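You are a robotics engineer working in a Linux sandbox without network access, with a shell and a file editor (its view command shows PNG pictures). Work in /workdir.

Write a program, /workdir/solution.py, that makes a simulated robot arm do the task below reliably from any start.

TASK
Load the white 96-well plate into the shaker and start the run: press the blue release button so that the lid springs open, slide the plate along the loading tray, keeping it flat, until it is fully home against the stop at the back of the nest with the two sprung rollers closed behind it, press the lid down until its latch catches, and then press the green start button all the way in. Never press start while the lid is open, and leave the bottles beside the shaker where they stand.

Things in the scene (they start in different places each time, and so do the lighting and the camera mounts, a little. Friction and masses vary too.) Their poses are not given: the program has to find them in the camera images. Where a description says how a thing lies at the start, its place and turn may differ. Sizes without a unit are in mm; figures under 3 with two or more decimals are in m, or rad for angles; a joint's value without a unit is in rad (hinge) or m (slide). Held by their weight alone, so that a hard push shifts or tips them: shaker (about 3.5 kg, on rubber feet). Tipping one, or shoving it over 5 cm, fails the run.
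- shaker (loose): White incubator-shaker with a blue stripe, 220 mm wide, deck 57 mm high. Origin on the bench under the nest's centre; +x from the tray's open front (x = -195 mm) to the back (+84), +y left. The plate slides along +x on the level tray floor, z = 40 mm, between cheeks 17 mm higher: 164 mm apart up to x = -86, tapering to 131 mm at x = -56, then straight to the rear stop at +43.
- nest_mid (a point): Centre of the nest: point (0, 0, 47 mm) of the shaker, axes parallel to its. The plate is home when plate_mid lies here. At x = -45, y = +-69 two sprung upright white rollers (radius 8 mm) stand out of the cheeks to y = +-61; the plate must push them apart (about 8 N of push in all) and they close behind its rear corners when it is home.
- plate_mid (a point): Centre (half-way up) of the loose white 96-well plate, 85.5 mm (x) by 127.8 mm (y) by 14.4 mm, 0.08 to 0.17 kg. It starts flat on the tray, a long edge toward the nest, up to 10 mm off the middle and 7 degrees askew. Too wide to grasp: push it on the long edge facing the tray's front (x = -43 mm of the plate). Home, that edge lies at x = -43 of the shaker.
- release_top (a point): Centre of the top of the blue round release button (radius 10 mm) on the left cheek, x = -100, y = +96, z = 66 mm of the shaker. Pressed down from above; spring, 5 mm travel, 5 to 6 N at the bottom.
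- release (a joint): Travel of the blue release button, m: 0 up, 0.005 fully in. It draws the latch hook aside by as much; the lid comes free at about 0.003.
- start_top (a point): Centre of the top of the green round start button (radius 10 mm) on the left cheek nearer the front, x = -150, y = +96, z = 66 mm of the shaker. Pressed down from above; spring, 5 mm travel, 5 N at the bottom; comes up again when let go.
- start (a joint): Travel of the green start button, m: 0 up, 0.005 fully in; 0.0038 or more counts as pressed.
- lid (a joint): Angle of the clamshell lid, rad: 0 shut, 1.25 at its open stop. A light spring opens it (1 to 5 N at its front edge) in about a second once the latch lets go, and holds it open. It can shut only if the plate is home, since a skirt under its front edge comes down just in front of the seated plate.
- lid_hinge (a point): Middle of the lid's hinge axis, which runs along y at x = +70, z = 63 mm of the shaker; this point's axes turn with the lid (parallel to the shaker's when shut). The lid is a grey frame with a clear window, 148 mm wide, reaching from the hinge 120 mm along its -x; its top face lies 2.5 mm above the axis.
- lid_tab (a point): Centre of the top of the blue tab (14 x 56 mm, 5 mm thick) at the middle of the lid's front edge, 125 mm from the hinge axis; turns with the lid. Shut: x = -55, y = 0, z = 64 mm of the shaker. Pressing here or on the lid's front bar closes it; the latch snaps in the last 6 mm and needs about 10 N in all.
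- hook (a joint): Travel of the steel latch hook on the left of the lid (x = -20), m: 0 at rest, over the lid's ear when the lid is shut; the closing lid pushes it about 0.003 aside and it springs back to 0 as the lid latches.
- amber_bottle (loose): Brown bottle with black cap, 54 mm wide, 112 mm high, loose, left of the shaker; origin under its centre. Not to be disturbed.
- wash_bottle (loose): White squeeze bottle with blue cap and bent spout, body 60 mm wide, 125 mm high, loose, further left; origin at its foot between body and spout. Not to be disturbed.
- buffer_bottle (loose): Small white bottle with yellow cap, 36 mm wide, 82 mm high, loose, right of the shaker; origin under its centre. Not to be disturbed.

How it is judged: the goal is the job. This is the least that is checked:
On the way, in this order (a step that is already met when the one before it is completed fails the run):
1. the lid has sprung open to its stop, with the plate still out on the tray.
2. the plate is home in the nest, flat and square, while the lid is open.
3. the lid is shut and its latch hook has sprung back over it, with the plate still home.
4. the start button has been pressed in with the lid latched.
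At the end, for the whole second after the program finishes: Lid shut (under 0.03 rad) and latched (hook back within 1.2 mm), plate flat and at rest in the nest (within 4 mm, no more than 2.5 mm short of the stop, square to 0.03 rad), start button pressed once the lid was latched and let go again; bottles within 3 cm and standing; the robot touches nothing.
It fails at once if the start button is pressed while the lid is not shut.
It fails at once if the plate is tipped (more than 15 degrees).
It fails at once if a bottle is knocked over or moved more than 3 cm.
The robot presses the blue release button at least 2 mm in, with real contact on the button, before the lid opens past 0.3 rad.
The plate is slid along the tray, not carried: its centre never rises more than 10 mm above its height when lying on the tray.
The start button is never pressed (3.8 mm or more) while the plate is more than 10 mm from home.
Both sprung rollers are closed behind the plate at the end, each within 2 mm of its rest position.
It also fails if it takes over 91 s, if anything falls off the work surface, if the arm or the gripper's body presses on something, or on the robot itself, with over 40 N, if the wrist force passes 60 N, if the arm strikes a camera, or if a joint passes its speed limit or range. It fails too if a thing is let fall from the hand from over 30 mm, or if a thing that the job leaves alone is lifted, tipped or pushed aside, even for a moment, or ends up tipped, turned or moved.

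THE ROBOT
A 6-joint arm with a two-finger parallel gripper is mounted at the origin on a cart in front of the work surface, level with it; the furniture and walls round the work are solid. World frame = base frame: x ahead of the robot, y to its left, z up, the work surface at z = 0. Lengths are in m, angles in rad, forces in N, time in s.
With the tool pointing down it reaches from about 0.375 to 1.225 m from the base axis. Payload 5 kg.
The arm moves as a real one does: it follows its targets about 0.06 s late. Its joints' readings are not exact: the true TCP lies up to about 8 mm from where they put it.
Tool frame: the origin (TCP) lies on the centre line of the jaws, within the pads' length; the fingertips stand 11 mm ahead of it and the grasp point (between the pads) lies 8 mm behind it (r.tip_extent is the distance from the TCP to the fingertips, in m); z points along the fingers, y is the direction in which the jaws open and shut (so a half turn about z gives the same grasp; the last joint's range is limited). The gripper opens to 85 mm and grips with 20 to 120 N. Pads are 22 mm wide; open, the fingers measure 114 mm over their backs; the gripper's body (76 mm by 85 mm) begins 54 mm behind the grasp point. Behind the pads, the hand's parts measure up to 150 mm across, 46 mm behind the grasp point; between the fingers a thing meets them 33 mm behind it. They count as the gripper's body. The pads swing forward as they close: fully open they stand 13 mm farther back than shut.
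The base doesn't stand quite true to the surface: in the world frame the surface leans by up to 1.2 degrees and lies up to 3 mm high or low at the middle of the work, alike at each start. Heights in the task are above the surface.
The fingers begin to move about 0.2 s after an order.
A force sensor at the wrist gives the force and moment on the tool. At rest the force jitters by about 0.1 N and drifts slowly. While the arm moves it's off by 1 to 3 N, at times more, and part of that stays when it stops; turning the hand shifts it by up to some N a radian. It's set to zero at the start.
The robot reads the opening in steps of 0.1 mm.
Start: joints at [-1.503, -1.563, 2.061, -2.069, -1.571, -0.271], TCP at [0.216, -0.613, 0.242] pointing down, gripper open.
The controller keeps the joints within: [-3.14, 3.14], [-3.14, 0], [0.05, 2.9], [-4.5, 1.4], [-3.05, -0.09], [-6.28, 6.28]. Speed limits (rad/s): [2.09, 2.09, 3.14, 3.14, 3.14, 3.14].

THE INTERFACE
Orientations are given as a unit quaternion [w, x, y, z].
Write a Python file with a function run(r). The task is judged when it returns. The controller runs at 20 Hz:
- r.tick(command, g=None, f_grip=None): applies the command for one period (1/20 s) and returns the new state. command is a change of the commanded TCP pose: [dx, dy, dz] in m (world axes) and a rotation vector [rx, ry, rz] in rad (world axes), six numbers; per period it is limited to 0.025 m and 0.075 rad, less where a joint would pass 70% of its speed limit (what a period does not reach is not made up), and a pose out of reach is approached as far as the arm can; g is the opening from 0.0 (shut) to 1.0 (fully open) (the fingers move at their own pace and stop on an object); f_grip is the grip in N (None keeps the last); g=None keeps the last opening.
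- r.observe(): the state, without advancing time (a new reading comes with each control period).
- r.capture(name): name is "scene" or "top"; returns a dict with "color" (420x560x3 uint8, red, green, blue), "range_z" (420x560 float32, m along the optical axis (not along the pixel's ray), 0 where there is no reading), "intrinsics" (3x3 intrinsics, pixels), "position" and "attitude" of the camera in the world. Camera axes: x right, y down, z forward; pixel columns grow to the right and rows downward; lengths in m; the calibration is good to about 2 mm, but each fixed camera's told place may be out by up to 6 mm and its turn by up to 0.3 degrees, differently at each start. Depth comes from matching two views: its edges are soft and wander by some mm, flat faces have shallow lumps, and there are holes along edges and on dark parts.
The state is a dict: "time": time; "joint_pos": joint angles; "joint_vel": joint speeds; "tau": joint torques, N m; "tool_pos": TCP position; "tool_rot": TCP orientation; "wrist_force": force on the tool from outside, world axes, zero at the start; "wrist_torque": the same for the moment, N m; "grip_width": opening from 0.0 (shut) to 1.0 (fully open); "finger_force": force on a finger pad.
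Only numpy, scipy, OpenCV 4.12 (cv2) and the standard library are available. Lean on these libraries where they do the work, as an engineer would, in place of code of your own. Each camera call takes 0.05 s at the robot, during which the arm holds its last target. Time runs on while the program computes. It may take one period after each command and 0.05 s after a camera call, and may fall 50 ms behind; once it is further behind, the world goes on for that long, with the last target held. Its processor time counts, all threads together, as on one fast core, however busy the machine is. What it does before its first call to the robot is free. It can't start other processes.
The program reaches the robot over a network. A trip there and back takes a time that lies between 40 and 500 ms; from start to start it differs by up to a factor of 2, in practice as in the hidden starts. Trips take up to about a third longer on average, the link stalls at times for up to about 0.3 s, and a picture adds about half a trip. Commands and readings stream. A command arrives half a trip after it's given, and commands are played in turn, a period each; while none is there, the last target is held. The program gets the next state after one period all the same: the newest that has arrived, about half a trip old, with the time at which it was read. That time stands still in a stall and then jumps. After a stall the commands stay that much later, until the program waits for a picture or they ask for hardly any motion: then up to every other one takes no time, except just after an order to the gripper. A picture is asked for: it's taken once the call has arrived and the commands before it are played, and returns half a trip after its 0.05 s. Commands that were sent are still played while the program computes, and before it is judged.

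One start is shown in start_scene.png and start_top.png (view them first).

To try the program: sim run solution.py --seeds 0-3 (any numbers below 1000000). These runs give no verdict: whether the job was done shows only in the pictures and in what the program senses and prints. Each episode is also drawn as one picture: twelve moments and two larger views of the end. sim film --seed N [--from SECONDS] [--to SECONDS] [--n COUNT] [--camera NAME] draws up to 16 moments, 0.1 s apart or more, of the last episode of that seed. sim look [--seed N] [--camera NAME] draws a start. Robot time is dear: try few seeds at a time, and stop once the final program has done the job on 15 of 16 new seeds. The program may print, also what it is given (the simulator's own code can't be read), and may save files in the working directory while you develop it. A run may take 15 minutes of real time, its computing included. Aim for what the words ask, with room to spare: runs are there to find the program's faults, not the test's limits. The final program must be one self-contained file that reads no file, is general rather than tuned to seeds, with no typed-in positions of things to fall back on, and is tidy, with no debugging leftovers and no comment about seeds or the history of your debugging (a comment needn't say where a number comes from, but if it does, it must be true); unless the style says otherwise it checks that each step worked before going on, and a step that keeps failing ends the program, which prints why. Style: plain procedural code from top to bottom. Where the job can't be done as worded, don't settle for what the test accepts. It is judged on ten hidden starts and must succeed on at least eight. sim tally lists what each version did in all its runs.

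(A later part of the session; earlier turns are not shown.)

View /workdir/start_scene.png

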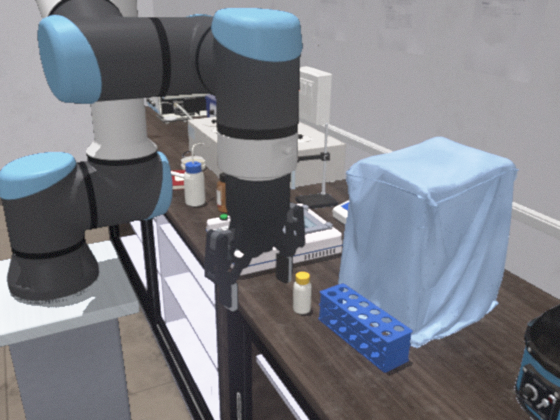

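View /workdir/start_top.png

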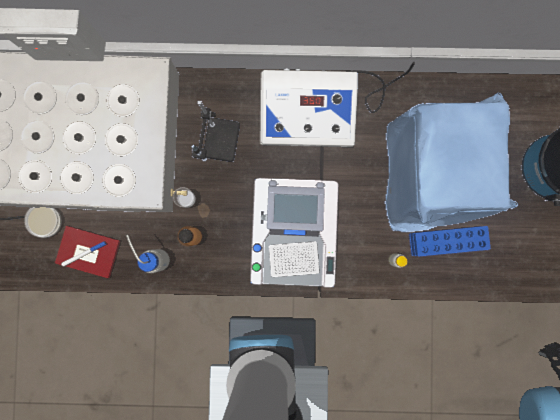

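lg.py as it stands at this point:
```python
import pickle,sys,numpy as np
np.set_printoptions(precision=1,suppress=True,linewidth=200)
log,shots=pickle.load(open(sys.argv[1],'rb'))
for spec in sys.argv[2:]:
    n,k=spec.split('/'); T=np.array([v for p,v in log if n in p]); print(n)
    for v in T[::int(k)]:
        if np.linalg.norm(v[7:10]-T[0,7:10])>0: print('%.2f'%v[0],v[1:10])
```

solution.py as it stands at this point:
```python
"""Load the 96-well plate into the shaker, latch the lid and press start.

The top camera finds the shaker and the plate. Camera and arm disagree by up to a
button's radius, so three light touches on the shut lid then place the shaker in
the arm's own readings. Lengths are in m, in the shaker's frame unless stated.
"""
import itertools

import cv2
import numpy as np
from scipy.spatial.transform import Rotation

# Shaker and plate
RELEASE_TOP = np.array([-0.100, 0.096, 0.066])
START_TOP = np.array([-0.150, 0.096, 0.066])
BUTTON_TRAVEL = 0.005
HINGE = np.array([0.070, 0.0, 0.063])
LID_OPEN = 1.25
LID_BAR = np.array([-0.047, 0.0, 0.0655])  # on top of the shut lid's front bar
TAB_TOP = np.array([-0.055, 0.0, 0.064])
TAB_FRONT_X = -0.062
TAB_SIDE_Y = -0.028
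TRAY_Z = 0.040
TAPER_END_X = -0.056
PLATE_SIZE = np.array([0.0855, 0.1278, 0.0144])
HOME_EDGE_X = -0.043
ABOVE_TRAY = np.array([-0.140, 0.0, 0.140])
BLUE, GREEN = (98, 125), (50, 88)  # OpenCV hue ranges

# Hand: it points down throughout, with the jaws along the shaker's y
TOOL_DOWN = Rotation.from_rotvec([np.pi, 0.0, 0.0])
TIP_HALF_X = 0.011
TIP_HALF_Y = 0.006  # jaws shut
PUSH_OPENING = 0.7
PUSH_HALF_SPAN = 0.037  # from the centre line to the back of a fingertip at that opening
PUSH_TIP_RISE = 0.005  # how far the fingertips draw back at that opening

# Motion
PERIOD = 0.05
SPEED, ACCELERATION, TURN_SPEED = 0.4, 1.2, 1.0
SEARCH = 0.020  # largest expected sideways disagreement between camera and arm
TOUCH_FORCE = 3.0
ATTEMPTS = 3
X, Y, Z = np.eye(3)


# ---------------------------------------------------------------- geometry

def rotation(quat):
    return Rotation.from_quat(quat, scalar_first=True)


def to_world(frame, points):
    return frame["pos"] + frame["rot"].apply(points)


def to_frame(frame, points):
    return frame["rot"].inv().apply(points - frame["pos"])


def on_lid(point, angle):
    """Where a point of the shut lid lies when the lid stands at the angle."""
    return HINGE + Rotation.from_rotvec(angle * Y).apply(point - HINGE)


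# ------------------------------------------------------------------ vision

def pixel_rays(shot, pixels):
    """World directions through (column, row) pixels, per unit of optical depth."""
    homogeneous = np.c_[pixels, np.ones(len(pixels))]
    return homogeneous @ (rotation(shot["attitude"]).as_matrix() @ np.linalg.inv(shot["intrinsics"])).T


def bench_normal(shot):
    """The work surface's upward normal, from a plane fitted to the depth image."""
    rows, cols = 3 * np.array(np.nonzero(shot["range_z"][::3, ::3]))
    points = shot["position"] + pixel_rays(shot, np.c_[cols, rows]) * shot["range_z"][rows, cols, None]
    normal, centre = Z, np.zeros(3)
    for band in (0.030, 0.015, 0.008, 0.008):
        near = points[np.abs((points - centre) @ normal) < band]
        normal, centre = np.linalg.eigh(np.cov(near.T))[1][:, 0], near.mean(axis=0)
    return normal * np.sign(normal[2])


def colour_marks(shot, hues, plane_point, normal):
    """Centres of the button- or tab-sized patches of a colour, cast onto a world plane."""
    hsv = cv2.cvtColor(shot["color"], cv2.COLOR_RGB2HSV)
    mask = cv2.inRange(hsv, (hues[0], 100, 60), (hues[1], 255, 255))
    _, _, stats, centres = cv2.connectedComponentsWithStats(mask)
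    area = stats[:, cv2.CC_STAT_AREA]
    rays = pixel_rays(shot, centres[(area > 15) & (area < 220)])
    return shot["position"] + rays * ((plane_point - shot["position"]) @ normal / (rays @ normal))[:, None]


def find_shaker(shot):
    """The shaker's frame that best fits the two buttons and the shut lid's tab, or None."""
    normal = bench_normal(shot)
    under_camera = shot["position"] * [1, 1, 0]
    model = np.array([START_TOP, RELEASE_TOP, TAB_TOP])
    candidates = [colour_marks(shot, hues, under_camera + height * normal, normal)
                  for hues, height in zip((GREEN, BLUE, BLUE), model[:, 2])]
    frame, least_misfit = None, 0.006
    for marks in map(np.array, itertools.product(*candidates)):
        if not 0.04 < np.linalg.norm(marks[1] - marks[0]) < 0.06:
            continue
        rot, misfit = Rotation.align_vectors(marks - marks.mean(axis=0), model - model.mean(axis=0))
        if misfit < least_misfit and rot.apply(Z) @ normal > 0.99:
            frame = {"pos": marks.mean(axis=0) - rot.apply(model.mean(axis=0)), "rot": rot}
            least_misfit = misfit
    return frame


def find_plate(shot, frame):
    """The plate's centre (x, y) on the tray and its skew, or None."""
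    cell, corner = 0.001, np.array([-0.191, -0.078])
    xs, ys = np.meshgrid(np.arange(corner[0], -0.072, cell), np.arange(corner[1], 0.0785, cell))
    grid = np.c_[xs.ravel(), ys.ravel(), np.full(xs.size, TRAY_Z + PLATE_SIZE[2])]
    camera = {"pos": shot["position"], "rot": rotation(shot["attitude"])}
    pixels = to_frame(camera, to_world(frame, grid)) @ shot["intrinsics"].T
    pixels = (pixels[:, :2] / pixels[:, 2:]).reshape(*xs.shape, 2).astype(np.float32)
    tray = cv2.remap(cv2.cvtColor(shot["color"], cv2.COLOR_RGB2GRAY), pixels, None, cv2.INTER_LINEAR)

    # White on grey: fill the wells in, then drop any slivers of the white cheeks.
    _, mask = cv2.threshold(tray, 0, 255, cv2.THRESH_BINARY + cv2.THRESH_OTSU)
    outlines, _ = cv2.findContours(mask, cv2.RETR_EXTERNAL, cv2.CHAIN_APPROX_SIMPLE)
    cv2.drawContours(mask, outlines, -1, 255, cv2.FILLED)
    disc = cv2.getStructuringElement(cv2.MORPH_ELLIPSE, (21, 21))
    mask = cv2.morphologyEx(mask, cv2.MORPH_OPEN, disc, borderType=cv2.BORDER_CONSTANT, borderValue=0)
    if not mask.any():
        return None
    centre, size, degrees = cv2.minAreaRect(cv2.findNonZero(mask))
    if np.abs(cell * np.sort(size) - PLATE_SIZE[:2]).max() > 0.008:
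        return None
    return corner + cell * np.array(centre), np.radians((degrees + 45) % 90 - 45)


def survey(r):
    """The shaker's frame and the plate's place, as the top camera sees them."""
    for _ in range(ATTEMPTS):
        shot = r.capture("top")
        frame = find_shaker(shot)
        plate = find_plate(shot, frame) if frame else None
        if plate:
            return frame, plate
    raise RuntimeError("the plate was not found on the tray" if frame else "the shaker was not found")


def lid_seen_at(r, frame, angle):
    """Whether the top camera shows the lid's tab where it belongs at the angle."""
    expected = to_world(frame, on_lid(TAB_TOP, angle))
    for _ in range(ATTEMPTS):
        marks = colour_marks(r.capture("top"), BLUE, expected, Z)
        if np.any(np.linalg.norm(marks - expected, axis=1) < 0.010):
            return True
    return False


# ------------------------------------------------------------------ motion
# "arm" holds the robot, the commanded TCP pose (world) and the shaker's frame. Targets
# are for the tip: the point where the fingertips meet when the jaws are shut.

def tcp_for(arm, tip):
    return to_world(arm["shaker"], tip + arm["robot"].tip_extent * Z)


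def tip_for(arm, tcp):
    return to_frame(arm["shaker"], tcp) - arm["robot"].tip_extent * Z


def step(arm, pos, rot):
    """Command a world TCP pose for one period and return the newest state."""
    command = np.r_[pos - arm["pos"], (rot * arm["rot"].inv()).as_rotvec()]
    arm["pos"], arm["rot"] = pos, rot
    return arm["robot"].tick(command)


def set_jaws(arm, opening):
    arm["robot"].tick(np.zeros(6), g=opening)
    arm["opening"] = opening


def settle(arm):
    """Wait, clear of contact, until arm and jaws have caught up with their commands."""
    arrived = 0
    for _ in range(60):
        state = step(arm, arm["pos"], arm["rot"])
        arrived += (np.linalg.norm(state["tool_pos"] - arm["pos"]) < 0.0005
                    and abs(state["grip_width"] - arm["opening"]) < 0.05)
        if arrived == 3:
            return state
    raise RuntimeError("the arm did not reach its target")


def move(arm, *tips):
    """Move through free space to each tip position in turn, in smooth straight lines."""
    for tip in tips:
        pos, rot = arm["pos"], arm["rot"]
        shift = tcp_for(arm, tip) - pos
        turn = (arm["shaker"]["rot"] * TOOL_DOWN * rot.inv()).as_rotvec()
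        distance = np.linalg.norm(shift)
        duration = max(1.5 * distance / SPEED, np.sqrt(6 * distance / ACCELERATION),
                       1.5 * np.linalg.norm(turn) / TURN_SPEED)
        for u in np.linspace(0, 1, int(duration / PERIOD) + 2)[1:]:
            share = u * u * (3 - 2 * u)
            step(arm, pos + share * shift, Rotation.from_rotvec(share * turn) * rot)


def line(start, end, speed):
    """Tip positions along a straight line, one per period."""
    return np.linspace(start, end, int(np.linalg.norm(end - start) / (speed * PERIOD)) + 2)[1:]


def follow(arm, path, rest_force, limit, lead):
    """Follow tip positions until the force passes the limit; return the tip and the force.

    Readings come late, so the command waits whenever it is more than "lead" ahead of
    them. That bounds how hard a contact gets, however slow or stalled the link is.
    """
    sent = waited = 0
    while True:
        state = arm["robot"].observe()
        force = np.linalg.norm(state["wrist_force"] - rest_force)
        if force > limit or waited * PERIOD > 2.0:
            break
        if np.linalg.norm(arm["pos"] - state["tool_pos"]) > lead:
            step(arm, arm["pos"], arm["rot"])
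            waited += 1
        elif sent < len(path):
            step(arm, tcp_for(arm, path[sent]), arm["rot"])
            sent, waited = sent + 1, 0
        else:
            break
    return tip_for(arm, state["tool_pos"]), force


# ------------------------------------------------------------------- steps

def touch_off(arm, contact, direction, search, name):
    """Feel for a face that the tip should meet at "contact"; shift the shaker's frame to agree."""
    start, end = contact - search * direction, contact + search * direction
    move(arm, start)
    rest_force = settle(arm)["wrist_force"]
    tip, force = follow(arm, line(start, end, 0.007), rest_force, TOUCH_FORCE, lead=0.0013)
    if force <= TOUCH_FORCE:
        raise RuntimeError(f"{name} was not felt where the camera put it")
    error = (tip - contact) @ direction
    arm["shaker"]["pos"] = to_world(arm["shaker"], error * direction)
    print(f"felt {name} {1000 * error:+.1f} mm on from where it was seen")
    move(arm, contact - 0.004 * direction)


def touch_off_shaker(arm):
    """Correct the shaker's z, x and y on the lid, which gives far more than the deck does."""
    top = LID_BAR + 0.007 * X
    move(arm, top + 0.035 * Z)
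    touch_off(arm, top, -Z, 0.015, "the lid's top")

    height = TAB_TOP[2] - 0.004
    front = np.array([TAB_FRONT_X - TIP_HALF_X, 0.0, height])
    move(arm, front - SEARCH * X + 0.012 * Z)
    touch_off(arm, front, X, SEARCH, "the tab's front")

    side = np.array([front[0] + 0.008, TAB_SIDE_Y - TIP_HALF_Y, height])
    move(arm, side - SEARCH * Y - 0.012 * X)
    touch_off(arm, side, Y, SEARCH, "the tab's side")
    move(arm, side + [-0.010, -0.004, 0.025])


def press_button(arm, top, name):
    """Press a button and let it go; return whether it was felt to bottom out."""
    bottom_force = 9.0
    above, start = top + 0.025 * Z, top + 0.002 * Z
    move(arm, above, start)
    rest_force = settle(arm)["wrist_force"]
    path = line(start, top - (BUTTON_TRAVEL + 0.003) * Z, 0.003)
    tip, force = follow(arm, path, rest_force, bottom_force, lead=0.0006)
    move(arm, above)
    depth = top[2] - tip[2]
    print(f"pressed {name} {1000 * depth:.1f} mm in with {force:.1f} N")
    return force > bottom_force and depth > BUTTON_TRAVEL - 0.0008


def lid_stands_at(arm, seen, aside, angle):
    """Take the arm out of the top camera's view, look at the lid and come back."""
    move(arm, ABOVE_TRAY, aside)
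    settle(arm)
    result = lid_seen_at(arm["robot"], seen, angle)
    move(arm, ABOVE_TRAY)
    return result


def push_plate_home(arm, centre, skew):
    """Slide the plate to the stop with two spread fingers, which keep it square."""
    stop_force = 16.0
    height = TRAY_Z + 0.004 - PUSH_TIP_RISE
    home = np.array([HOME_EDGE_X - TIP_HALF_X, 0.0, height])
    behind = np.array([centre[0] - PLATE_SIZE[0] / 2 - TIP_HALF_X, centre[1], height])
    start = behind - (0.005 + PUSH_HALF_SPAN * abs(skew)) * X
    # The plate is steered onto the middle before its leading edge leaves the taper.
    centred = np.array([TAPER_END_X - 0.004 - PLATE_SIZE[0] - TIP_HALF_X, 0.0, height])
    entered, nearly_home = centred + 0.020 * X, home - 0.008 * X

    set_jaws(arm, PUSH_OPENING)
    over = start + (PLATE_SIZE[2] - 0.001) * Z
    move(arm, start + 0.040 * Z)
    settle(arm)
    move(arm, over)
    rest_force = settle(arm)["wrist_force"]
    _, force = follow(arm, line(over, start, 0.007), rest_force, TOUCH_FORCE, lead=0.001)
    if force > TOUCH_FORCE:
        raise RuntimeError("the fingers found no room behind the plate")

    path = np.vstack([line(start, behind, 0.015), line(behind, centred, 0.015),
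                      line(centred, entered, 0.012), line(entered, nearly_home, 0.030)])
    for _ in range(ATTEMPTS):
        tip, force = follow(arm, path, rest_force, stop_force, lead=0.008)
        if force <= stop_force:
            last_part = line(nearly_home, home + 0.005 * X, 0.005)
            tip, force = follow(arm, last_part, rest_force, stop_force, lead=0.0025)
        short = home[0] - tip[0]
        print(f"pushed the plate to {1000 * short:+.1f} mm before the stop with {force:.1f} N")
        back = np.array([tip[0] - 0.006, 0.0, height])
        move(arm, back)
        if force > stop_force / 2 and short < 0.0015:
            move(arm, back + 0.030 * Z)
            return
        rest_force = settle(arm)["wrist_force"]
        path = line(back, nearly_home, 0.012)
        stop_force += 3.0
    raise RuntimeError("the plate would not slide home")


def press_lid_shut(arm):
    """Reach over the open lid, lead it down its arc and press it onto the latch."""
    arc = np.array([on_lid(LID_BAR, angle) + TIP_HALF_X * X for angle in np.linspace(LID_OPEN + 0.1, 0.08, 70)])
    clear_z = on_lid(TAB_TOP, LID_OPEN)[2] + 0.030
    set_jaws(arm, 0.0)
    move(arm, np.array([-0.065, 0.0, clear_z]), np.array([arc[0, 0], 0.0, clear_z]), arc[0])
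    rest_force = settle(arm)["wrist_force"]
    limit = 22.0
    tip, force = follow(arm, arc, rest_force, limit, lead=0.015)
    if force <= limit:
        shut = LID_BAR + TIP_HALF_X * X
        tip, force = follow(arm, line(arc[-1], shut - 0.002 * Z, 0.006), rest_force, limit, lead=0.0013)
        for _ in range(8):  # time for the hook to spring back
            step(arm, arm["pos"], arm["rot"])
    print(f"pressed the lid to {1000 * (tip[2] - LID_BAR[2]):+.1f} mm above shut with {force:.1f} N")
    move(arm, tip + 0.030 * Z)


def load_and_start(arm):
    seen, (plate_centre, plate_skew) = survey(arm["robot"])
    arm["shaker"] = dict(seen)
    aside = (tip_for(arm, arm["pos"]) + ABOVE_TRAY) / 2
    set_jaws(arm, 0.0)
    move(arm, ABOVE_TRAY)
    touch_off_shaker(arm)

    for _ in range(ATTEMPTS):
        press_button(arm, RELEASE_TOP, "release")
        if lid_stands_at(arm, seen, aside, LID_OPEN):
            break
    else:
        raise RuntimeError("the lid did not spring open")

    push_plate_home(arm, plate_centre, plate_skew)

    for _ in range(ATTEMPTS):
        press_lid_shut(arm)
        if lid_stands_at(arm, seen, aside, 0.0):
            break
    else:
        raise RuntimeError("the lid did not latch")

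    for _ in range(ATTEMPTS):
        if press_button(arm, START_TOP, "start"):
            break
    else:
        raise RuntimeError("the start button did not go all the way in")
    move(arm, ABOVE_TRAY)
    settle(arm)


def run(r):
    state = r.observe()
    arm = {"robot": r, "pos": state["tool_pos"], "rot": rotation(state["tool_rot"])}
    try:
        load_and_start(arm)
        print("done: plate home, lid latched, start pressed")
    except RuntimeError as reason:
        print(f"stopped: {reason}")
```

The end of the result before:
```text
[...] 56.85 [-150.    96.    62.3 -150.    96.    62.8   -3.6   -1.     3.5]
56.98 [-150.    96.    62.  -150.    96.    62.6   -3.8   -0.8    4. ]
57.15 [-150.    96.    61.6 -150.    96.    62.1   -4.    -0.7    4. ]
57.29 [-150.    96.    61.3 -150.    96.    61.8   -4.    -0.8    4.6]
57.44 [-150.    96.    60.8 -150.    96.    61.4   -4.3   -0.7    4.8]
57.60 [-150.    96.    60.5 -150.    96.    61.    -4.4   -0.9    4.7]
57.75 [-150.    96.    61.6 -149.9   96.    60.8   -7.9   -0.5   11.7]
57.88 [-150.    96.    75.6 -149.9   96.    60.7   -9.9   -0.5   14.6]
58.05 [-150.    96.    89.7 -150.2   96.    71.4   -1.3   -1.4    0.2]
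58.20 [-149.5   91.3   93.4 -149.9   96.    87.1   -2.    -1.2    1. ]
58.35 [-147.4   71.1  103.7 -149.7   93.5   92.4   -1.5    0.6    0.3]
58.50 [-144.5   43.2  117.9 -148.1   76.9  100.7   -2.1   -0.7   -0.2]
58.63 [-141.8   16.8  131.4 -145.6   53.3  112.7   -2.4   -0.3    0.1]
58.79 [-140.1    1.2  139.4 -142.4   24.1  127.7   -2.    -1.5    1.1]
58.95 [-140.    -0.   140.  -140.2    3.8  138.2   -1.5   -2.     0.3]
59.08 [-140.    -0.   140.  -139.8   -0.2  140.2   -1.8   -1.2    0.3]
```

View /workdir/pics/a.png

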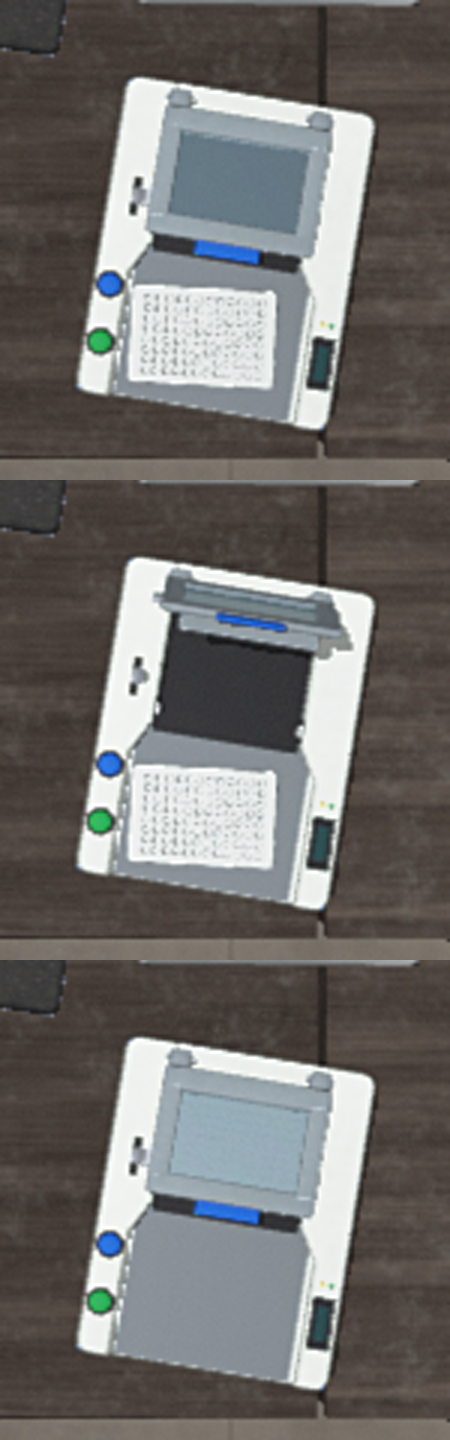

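```bash
cd /workdir; python3 lg.py data/r_487736.pkl push/1 | awk '($1>34.3&&$1<35.1)||$1>37.9'; sim look --seed 0 --camera x
cat solution.py > exp2.py; cat >> exp2.py <<'E'

def press_lid_shut(arm):
    r=arm['robot']; move(arm,ABOVE_TRAY,np.array([-.2,-.3,.18])); settle(arm)
    for i in range(4): r.capture('top')
    r.capture('scene')
    move(arm,ABOVE_TRAY); set_jaws(arm,0.)
    for y in (.04,-.04,0):
        a=np.array([-.060,y,.045]); move(arm,a+.03*Z); settle(arm); move(arm,a); f=settle(arm)['wrist_force']
        print(y,follow(arm,line(a,a+.01*X,.003),f,5.,.0012)); move(arm,a,a+.03*Z)
    raise RuntimeError('end of experiment')
E
cat tail.py >> exp2.py; sim run exp2.py --seeds 3
```

```text
push
34.31 [-141.2    0.    39.  -144.8    0.    39.    -2.4   -0.6   -0. ]
34.37 [-140.6   -0.    39.  -144.1    0.    39.    -2.1   -0.9    0.4]
34.39 [-140.     0.    39.  -143.8    0.    39.    -2.5   -0.8    0.1]
34.39 [-139.4    0.    39.  -143.8    0.    39.    -2.5   -0.8    0.1]
34.39 [-138.9   -0.    39.  -143.8    0.    39.    -2.5   -0.8    0.1]
34.57 [-138.3    0.    39.  -142.3    0.1   38.7  -12.    -0.4    5.4]
34.61 [-137.7    0.    39.  -142.     0.1   38.6  -13.7   -1.4    5.8]
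34.66 [-137.1    0.    39.  -141.5    0.1   38.6  -11.    -0.8    4.6]
34.70 [-136.5    0.    39.  -140.9    0.1   38.6   -9.2   -0.7    2.7]
34.75 [-135.     0.    39.  -140.2    0.1   38.6   -7.8   -0.6    1.7]
34.82 [-133.5    0.    39.  -139.4    0.1   38.7   -6.3   -0.4    0.2]
34.87 [-132.    -0.    39.  -138.7    0.1   38.7   -5.6   -0.2   -0.5]
34.92 [-130.5    0.    39.  -138.1    0.1   38.7   -5.1   -0.2   -0.7]
34.96 [-129.1   -0.    39.  -137.6    0.1   38.7   -4.4   -0.7   -0.7]
35.01 [-129.1   -0.    39.  -136.8    0.1   38.7   -4.5   -0.4   -1. ]
35.07 [-127.6   -0.    39.  -135.2    0.1   38.8   -3.8   -0.4   -0.8]
37.92 [-59.8  -0.   39.  -61.    0.1  38.8  -4.5   0.1   0.8]
37.94 [-59.5  -0.   39.  -60.9   0.1  38.8  -4.3   0.2   1. ]
38.00 [-59.3  -0.   39.  -60.6   0.1  38.8  -4.    0.3   0.6]
38.07 [-59.    0.   39.  -60.2   0.1  38.8  -4.1   0.3   0.2]
38.12 [-58.7   0.   39.  -60.    0.1  38.8  -4.   -0.    0. ]
38.16 [-58.5   0.   39.  -59.8   0.1  38.8  -3.7  -0.1  -0. ]
38.22 [-58.2   0.   39.  -59.5   0.1  38.9  -3.4  -0.4  -0.1]
38.25 [-58.    0.   39.  -59.3   0.1  38.9  -3.5  -0.4  -0.3]
38.32 [-57.7   0.   39.  -58.9   0.1  38.9  -3.   -0.2  -0.2]
38.36 [-57.5   0.   39.  -58.7   0.1  38.9  -2.9  -0.6  -0.2]
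38.42 [-57.3  -0.   39.  -58.4   0.1  38.9  -2.7  -0.6   0.1]
38.47 [-57.   -0.   39.  -58.1   0.   38.9  -1.8  -1.    0.1]
38.52 [-56.8  -0.   39.  -57.7   0.   39.   -1.8  -1.    0.1]
38.57 [-56.5  -0.   39.  -57.5   0.   39.   -1.7  -0.7   0.3]
38.59 [-56.2   0.   39.  -57.3   0.   39.   -1.6  -1.    0.1]
38.66 [-56.    0.   39.  -57.1   0.   39.   -3.9  -1.    1. ]
38.72 [-55.7   0.   39.  -56.9   0.   38.9  -5.2  -1.4   1.6]
38.77 [-55.5   0.   39.  -56.7  -0.   38.9  -5.   -2.2   1.1]
38.81 [-55.2   0.   39.  -56.5  -0.   38.9  -5.3  -2.2   0.8]
38.81 [-55.    0.   39.  -56.5  -0.   38.9  -5.3  -2.2   0.8]
38.81 [-54.8  -0.   39.  -56.5  -0.   38.9  -5.3  -2.2   0.8]
38.96 [-54.5  -0.   39.  -55.8  -0.   38.9  -3.6  -1.8   0.1]
39.02 [-54.3  -0.   39.  -55.7  -0.   38.9  -4.2  -2.    0.1]
39.06 [-54.   -0.   39.  -55.6  -0.   38.9  -4.1  -1.9   0.3]
39.12 [-53.8  -0.   39.  -55.4  -0.   38.9  -3.8  -1.7  -0.1]
39.17 [-53.5  -0.   39.  -55.1  -0.   38.9  -3.5  -1.2  -0.2]
39.22 [-53.3  -0.   39.  -54.8  -0.   38.9  -3.4  -1.2  -0.1]
39.26 [-53.    0.   39.  -54.6  -0.   38.9  -6.1  -1.8   1.8]
39.32 [-52.7   0.   39.  -54.5   0.   38.8  -8.7  -2.3   3.6]
39.36 [-52.5   0.   39.  -54.4   0.   38.7 -10.2  -2.2   4.3]
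39.41 [-52.2   0.   39.  -54.4   0.1  38.7 -11.9  -2.4   4.3]
39.46 [-52.    0.   39.  -54.3   0.1  38.6 -13.7  -2.5   5.5]
39.49 [-51.8   0.   39.  -54.2   0.1  38.5 -15.8  -3.4   7.4]
39.56 [-52.6  -0.   39.  -54.1   0.1  38.4 -18.3  -3.9   8.6]
39.62 [-54.7  -0.   39.  -54.    0.1  38.3 -19.1  -4.4   8.3]
39.67 [-57.2   0.   39.  -53.9   0.1  38.3 -23.   -4.8  11.2]
39.70 [-59.3  -0.   39.  -53.8   0.1  38.2 -23.4  -4.3   8. ]
39.76 [-60.2  -0.   39.  -53.7   0.2  38.1 -25.9  -5.1  11.7]
39.80 [-60.2   0.   40.3 -53.8   0.1  38.1 -22.   -4.7   9.5]
39.87 [-60.2  -0.   43.7 -54.6   0.   38.5  -1.3  -0.8  -0. ]
39.92 [-60.2   0.   48.5 -56.   -0.   38.9  -1.1  -0.9   0.4]
39.96 [-60.2   0.   54.  -57.8  -0.   39.   -2.2  -0.8  -0. ]
40.02 [-60.2  -0.   59.5 -59.7   0.   39.   -2.3  -0.9  -0.5]
40.06 [-60.2  -0.   64.3 -60.3   0.1  39.4  -2.1  -0.6  -0.8]
40.12 [-60.2  -0.   67.7 -60.5   0.1  41.8  -1.9  -1.   -1.2]
40.17 [-60.2   0.   69.  -60.5   0.1  45.7  -1.6  -0.5  -0.6]
seed 3: ran (60.06 s)
  peaks (forces smoothed over 0.04 s; joint_speed as a share of its limit): {'wrist_N': 23.32, 'joint_speed': 0.38}
  printed:
    felt the lid's top +0.4 mm on from where it was seen
    felt the tab's front -4.0 mm on from where it was seen
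    felt the tab's side +10.2 mm on from where it was seen
    pressed release 4.6 mm in with 10.9 N
    plate [-138.9776268    -0.80017853] -4.267890930175781 shaker [ 0.584 -0.064  0.001] [-0.9 -0.   1.7]
    pushed the plate to -0.0 mm before the stop with 17.1 N
    0.04 (array([-0.0544674 ,  0.04004132,  0.04488435]), np.float64(5.246992883676675))
    -0.04 (array([-0.05345759, -0.03996847,  0.0448974 ]), np.float64(5.30827447251114))
    0 (array([-5.39512578e-02,  5.36789569e-05,  4.48578964e-02]), np.float64(6.165646993829004))
    stopped: end of experiment
    data/r_489009.pkl 58.55
seed 3 drawn, picture: /workdir/pics/film_7_3.png
1 run
refused: cameras: scene, top
```

```bash
cd /workdir; python3 lg.py data/r_489009.pkl push/1 | awk '{gsub(/[][]/," ")} ($5>-146&&$5<-137&&$7<40)||($5>-61&&$7<40)' | head -90
cat > rect.py <<'E'
from solution import *
import pickle,sys
def rect(shot,frame,z,cell=.0003):
    xs,ys=np.meshgrid(np.arange(.09,-.2,-cell),np.arange(.12,-.12,-cell),indexing='ij')
    grid=np.c_[xs.ravel(),ys.ravel(),np.full(xs.size,z)]
    cam={"pos": shot["position"], "rot": rotation(shot["attitude"])}
    p=to_frame(cam,to_world(frame,grid))@shot['intrinsics'].T
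    p=(p[:,:2]/p[:,2:]).reshape(*xs.shape,2).astype(np.float32)
    im=cv2.remap(shot['color'][...,::-1].copy(),p,None,cv2.INTER_CUBIC)
    px=lambda x,y:(int(round((.12-y)/cell)),int(round((.09-x)/cell)))
    cv2.rectangle(im,px(.043,.0639),px(-.0425,-.0639),(0,0,255)); cv2.rectangle(im,px(.084,.11),px(-.195,-.11),(0,0,255))
    for s in(1,-1): cv2.circle(im,px(-.045,.069*s),int(.008/cell),(0,200,0))
    return im
if __name__=='__main__':
    log,shots=pickle.load(open(sys.argv[1],'rb')); fr=find_shaker(shots[0])
    cv2.imwrite('pics/a.png',np.hstack([rect(shots[i],fr,.055) for i in(1,2)]))
E
python3 rect.py data/r_489009.pkl
```

View /workdir/pics/a.png

```text
34.58  -143.    -0.    39.  -145.2    0.    39.    -0.7   -0.2   -0.1 
34.61  -142.4   -0.    39.  -144.8   -0.    39.    -1.9   -0.8    0.4 
34.67  -141.8   -0.    39.  -144.2   -0.    38.9   -7.1   -1.9    2.7 
34.73  -141.2   -0.    39.  -143.8    0.    38.8  -10.5   -2.9    3.7 
34.78  -140.6   -0.    39.  -143.2    0.    38.8   -6.9   -1.8    2.2 
34.83  -140.     0.    39.  -142.6    0.    38.8   -4.3   -1.5   -0.4 
34.88  -139.4   -0.    39.  -142.     0.1   38.8   -8.2   -0.7    2.6 
34.93  -138.9    0.    39.  -141.5    0.1   38.7   -8.7   -0.2    4.1 
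34.98  -138.3    0.    39.  -141.     0.1   38.7   -7.5   -0.     3.5 
35.02  -137.7    0.    39.  -140.3    0.1   38.8   -5.9   -0.     1.6 
35.08  -137.1    0.    39.  -139.6    0.1   38.8   -5.3   -0.1    0.6 
35.12  -136.5    0.    39.  -139.1    0.1   38.8   -4.5   -0.1    0.6 
35.17  -135.    -0.    39.  -138.4    0.1   38.8   -3.9    0.    -0.1 
35.23  -133.5   -0.    39.  -137.8    0.1   38.8   -3.1   -0.1   -0.3 
35.28  -132.    -0.    39.  -137.1    0.1   38.8   -3.3    0.    -0.5 
38.38  -59.7  -0.   39.  -60.8   0.   38.9  -2.7  -0.1   0.6 
38.43  -59.5   0.   39.  -60.5   0.   38.9  -2.8  -0.2   0.7 
38.47  -59.2   0.   39.  -60.3   0.   38.9  -2.5  -0.3   0.7 
38.53  -59.   -0.   39.  -60.    0.   38.9  -2.3  -0.3   0.8 
38.57  -58.7  -0.   39.  -59.8   0.   38.9  -2.2  -0.3   0.5 
38.62  -58.5   0.   39.  -59.5   0.   38.9  -2.2  -0.1   0.5 
38.67  -58.2  -0.   39.  -59.3   0.   38.9  -2.   -0.1   0.4 
38.70  -58.   -0.   39.  -59.1   0.   38.9  -1.6  -0.1   0.2 
38.77  -57.8   0.   39.  -58.7   0.   38.9  -1.4  -0.1  -0.  
38.82  -57.5   0.   39.  -58.5   0.   38.9  -1.2   0.2  -0.2 
38.88  -57.2  -0.   39.  -58.1   0.   39.   -0.6  -0.1   0.2 
38.93  -57.   -0.   39.  -57.9   0.   39.   -0.9  -0.   -0.1 
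38.98  -56.8   0.   39.  -57.6   0.   39.   -0.7  -0.    0.1 
39.02  -56.5   0.   39.  -57.4   0.   39.   -0.9   0.   -0.  
39.08  -56.2  -0.   39.  -57.1   0.   39.   -0.4   0.    0.2 
39.12  -56.    0.   39.  -56.9   0.   39.   -2.6  -0.4   1.1 
39.17  -55.8   0.   39.  -56.8  -0.   38.9  -3.4  -1.    1.2 
39.22  -55.5  -0.   39.  -56.6  -0.   38.9  -2.9  -1.    0.5 
39.27  -55.2  -0.   39.  -56.4  -0.   38.9  -2.9  -1.1   0.4 
39.33  -55.    0.   39.  -56.1  -0.   38.9  -2.6  -0.9   0.3 
39.38  -54.7   0.   39.  -55.8  -0.   38.9  -2.5  -0.7   0.3 
39.42  -54.5  -0.   39.  -55.5  -0.   38.9  -2.1  -0.7   0.1 
39.48  -54.3  -0.   39.  -55.2   0.   38.9  -1.7  -0.4  -0.2 
39.52  -54.    0.   39.  -55.    0.   38.9  -1.5  -0.2   0.1 
39.57  -53.7  -0.   39.  -54.8   0.   39.   -0.9  -0.1   0.1 
39.62  -53.5  -0.   39.  -54.5   0.   38.9  -3.6  -0.6   1.2 
39.67  -53.3   0.   39.  -54.4   0.   38.9  -6.4  -1.1   3.3 
39.71  -53.    0.   39.  -54.3   0.   38.8  -8.   -1.3   3.4 
39.78  -52.7  -0.   39.  -54.2   0.   38.7 -10.9  -2.    4.1 
39.81  -52.5  -0.   39.  -54.1   0.1  38.7 -12.8  -2.8   6.  
39.88  -52.3   0.   39.  -54.    0.1  38.6 -15.4  -3.8   6.8 
39.93  -53.5   0.   39.  -53.9   0.1  38.5 -19.6  -3.8  10.4 
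39.98  -56.1   0.   39.  -53.8   0.1  38.4 -19.7  -3.7   8.6 
40.02  -58.8   0.   39.  -53.8   0.1  38.4 -22.5  -3.8  11.2 
40.08  -60.    0.   39.  -54.1   0.   38.5 -11.3  -3.3   4.6 
40.12  -60.    0.   40.3 -54.9  -0.   38.7   0.2  -0.2   0.3 
40.17  -60.    0.   43.7 -57.3  -0.   39.   -1.1  -0.5   0.1 
40.23  -60.    0.   48.5 -59.5   0.1  39.   -1.4   0.5  -0.8 
40.27  -60.    0.   54.  -60.    0.1  39.4  -0.8   0.4  -0.8
```

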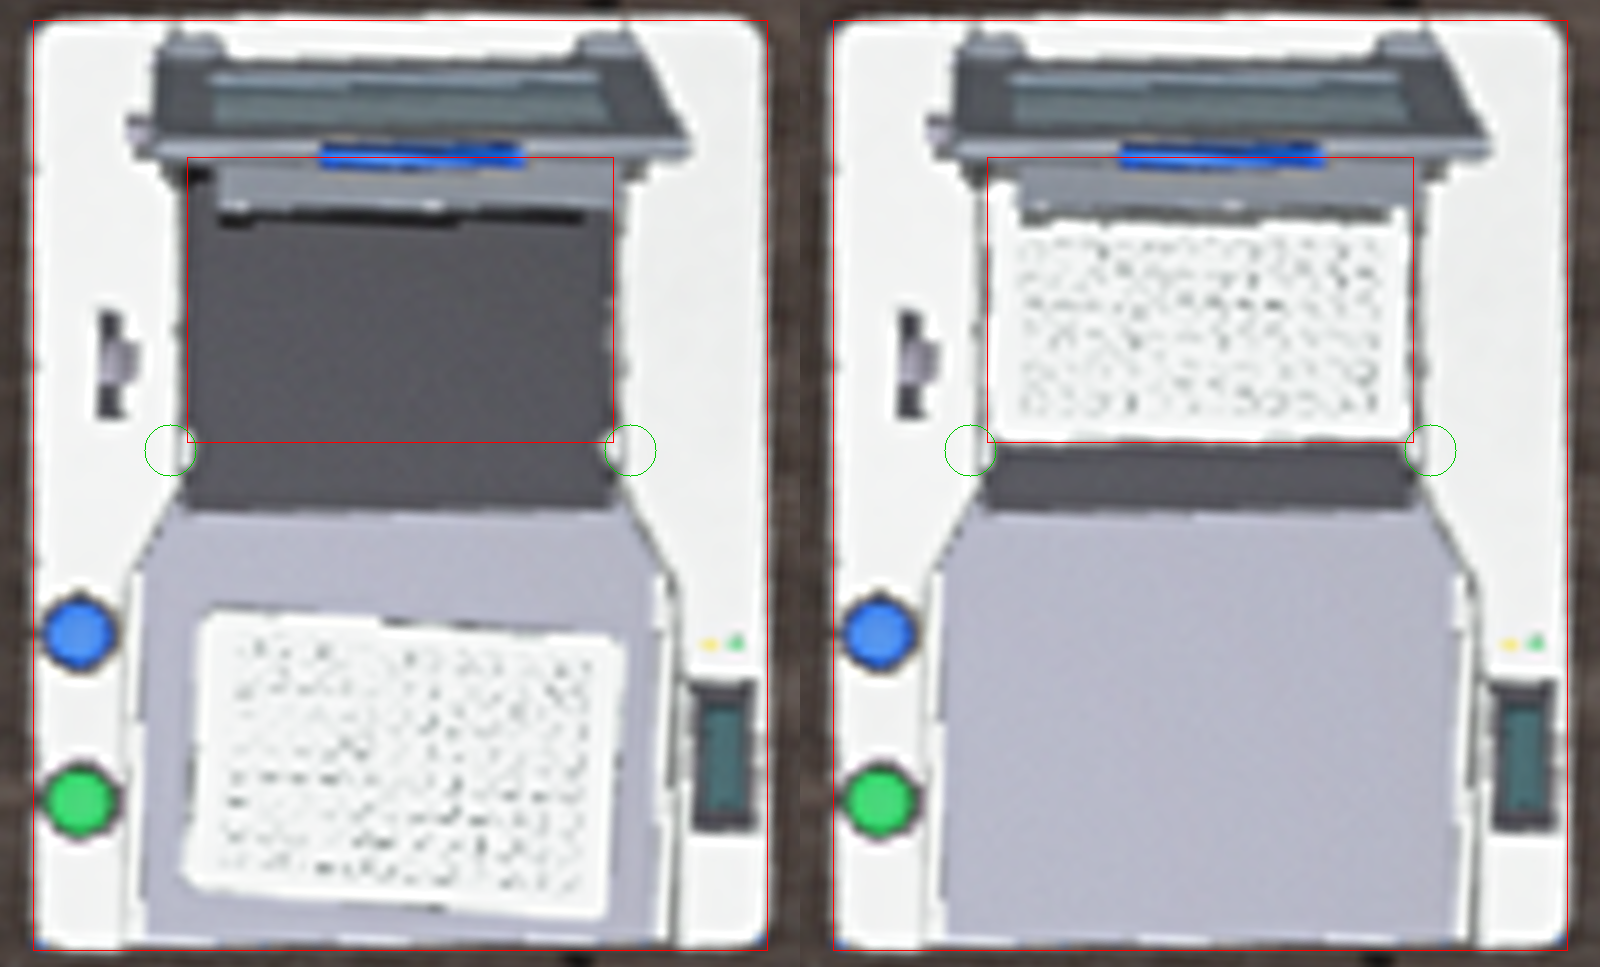

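```bash
cd /workdir; python3 - <<'E'
s=open('solution.py').read()
def rep(a,b,n=1):
    global s
    assert s.count(a)>=1,a
    s=s.replace(a,b)
rep('''        if arrived == 3:
            return state
    raise RuntimeError("the arm did not reach its target")
''','''        if arrived == 2:
            return
    raise RuntimeError("the arm did not reach its target")


def force_at_rest(arm):
    """The force sensor's present offset; the hand must be touching nothing."""
    settle(arm)
    return np.mean([hold(arm)["wrist_force"] for _ in range(4)], axis=0)
''')
rep('settle(arm)["wrist_force"]','force_at_rest(arm)')
rep('step(arm, arm["pos"], arm["rot"])','hold(arm)')
rep('''def set_jaws(''','''def hold(arm):
    return arm["robot"].tick(np.zeros(6))


def set_jaws(''')
rep('''    arrived = 0
    for _ in range(60):
        state = hold(arm)
        arrived += (np.linalg.norm(state["tool_pos"] - arm["pos"]) < 0.0005
                    and abs(state["grip_width"] - arm["opening"]) < 0.05)
        if arrived == 2:
            return
''','''    arrival = np.inf
    for _ in range(60):
        state = hold(arm)
        if (np.linalg.norm(state["tool_pos"] - arm["pos"]) < 0.0005
                and abs(state["grip_width"] - arm["opening"]) < 0.05):
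            arrival = min(arrival, state["time"])
        if state["time"] > arrival + 0.08:
            return
''')
a=s.index('def press_button'); b=s.index('def lid_stands_at')
s=s[:a]+'''def press_button(arm, top, name):
    """Press a button and let it go; return whether it sank by its travel and bottomed out."""
    first_force, bottom_force = 1.0, 9.0
    above, start, end = top + 0.025 * Z, top + 0.004 * Z, top - (BUTTON_TRAVEL + 0.004) * Z
    move(arm, above, start)
    rest_force = force_at_rest(arm)
    first_touch, _ = follow(arm, line(start, end, 0.007), rest_force, first_force, lead=0.0013)
    path = line(tip_for(arm, arm["pos"]), end, 0.003)
    bottom, force = follow(arm, path, rest_force, bottom_force, lead=0.0006)
    move(arm, above)
    travel = first_touch[2] - bottom[2]
    print(f"pressed {name} {1000 * travel:.1f} mm in with {force:.1f} N")
    return force > bottom_force and travel > 0.8 * BUTTON_TRAVEL


'''+s[b:]
rep('''    stop_force = 16.0
    height = TRAY_Z + 0.004''','''    jam_force, stop_force = 20.0, 11.0
    height = TRAY_Z + 0.005''')
rep('''rest_force, TOUCH_FORCE, lead=0.001)
    if force > TOUCH_FORCE:
''','''rest_force, TOUCH_FORCE, lead=0.001)
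    if force > TOUCH_FORCE:
        move(arm, start + 0.040 * Z)
''')
rep('''rest_force, stop_force, lead=0.008)
        if force <= stop_force:
            last_part = line(nearly_home, home + 0.005 * X, 0.005)
            tip, force = follow(arm, last_part, rest_force, stop_force, lead=0.0025)''','''rest_force, jam_force, lead=0.008)
        if force <= jam_force:
            last_part = line(tip_for(arm, arm["pos"]), home + 0.005 * X, 0.004)
            tip, force = follow(arm, last_part, rest_force, stop_force, lead=0.0016)''')
rep('force > stop_force / 2 and','force > stop_force and')
rep('''        stop_force += 3.0
''','')
a=s.index('def press_lid_shut'); b=s.index('def load_and_start')
s=s[:a]+'''def press_lid_shut(arm):
    """Reach over the open lid, lead it down its arc and press it onto the latch."""
    jam_force = 22.0
    angles = np.linspace(LID_OPEN + 0.1, 0.12, 64)
    arc = np.array([on_lid(LID_BAR, angle) for angle in angles]) + TIP_HALF_X * X
    pressed = LID_BAR + TIP_HALF_X * X - 0.002 * Z
    clear_z = on_lid(TAB_TOP, LID_OPEN)[2] + 0.030

    set_jaws(arm, 0.0)
    move(arm, np.array([TAB_FRONT_X - TIP_HALF_X, 0.0, clear_z]), np.array([arc[0, 0], 0.0, clear_z]), arc[0])
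    rest_force = force_at_rest(arm)
    _, force = follow(arm, arc, rest_force, jam_force, lead=0.015)
    if force <= jam_force:
        follow(arm, line(tip_for(arm, arm["pos"]), pressed, 0.007), rest_force, jam_force, lead=0.0013)
        for _ in range(8):  # time for the hook to spring back
            state = hold(arm)
        print(f"pressed the lid down with {np.linalg.norm(state['wrist_force'] - rest_force):.1f} N")
    move(arm, np.array([tip_for(arm, arm["pos"])[0], 0.0, clear_z]))


'''+s[b:]
open('solution.py','w').write(s)
E
cat solution.py tail.py > dev.py; sim run dev.py --seeds 10-12
```

```text
seed 10: ran (60.43 s)
  peaks (forces smoothed over 0.04 s; joint_speed as a share of its limit): {'wrist_N': 19.71, 'joint_speed': 0.38}
  printed:
    felt the lid's top -0.4 mm on from where it was seen
    felt the tab's front -4.6 mm on from where it was seen
    felt the tab's side +1.3 mm on from where it was seen
    pressed release 5.1 mm in with 9.6 N
    plate [-132.7806015    -8.21296692] 4.879273891448975 shaker [ 0.621 -0.075  0.001] [-0.3 -0.2 -8.5]
    pushed the plate to +0.2 mm before the stop with 11.7 N
    pressed the lid down with 16.4 N
    pressed start 5.0 mm in with 12.2 N
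    done: plate home, lid latched, start pressed
    data/r_476700.pkl 59.0
seed 11: ran (61.37 s)
  peaks (forces smoothed over 0.04 s; joint_speed as a share of its limit): {'wrist_N': 17.34, 'joint_speed': 0.39}
  printed:
    felt the lid's top -0.1 mm on from where it was seen
    felt the tab's front +2.4 mm on from where it was seen
    felt the tab's side +6.2 mm on from where it was seen
    pressed release 4.9 mm in with 12.2 N
    plate [-137.50374603    8.95684052] -4.9697418212890625 shaker [ 0.609 -0.068  0.001] [ -0.7  -0.1 -10.9]
    pushed the plate to -0.2 mm before the stop with 12.4 N
    pressed the lid down with 17.4 N
    pressed start 5.0 mm in with 10.2 N
    done: plate home, lid latched, start pressed
    data/r_465048.pkl 59.975
seed 12: ran (59.36 s)
  peaks (forces smoothed over 0.04 s; joint_speed as a share of its limit): {'wrist_N': 18.61, 'joint_speed': 0.42}
  printed:
    felt the lid's top +0.3 mm on from where it was seen
    felt the tab's front -4.9 mm on from where it was seen
    felt the tab's side -1.0 mm on from where it was seen
    pressed release 5.1 mm in with 9.1 N
    plate [-135.30327225   -5.8360672 ] -5.194427490234375 shaker [ 0.613 -0.03   0.001] [-0.5 -0.3 -7.6]
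    pushed the plate to -0.0 mm before the stop with 12.6 N
    pressed the lid down with 16.8 N
    pressed start 4.8 mm in with 10.4 N
    done: plate home, lid latched, start pressed
    data/r_468679.pkl 57.95
seed 10 drawn, picture: /workdir/pics/film_10_10.png
seed 11 drawn, picture: /workdir/pics/film_10_11.png
seed 12 drawn, picture: /workdir/pics/film_10_12.png
3 run
```

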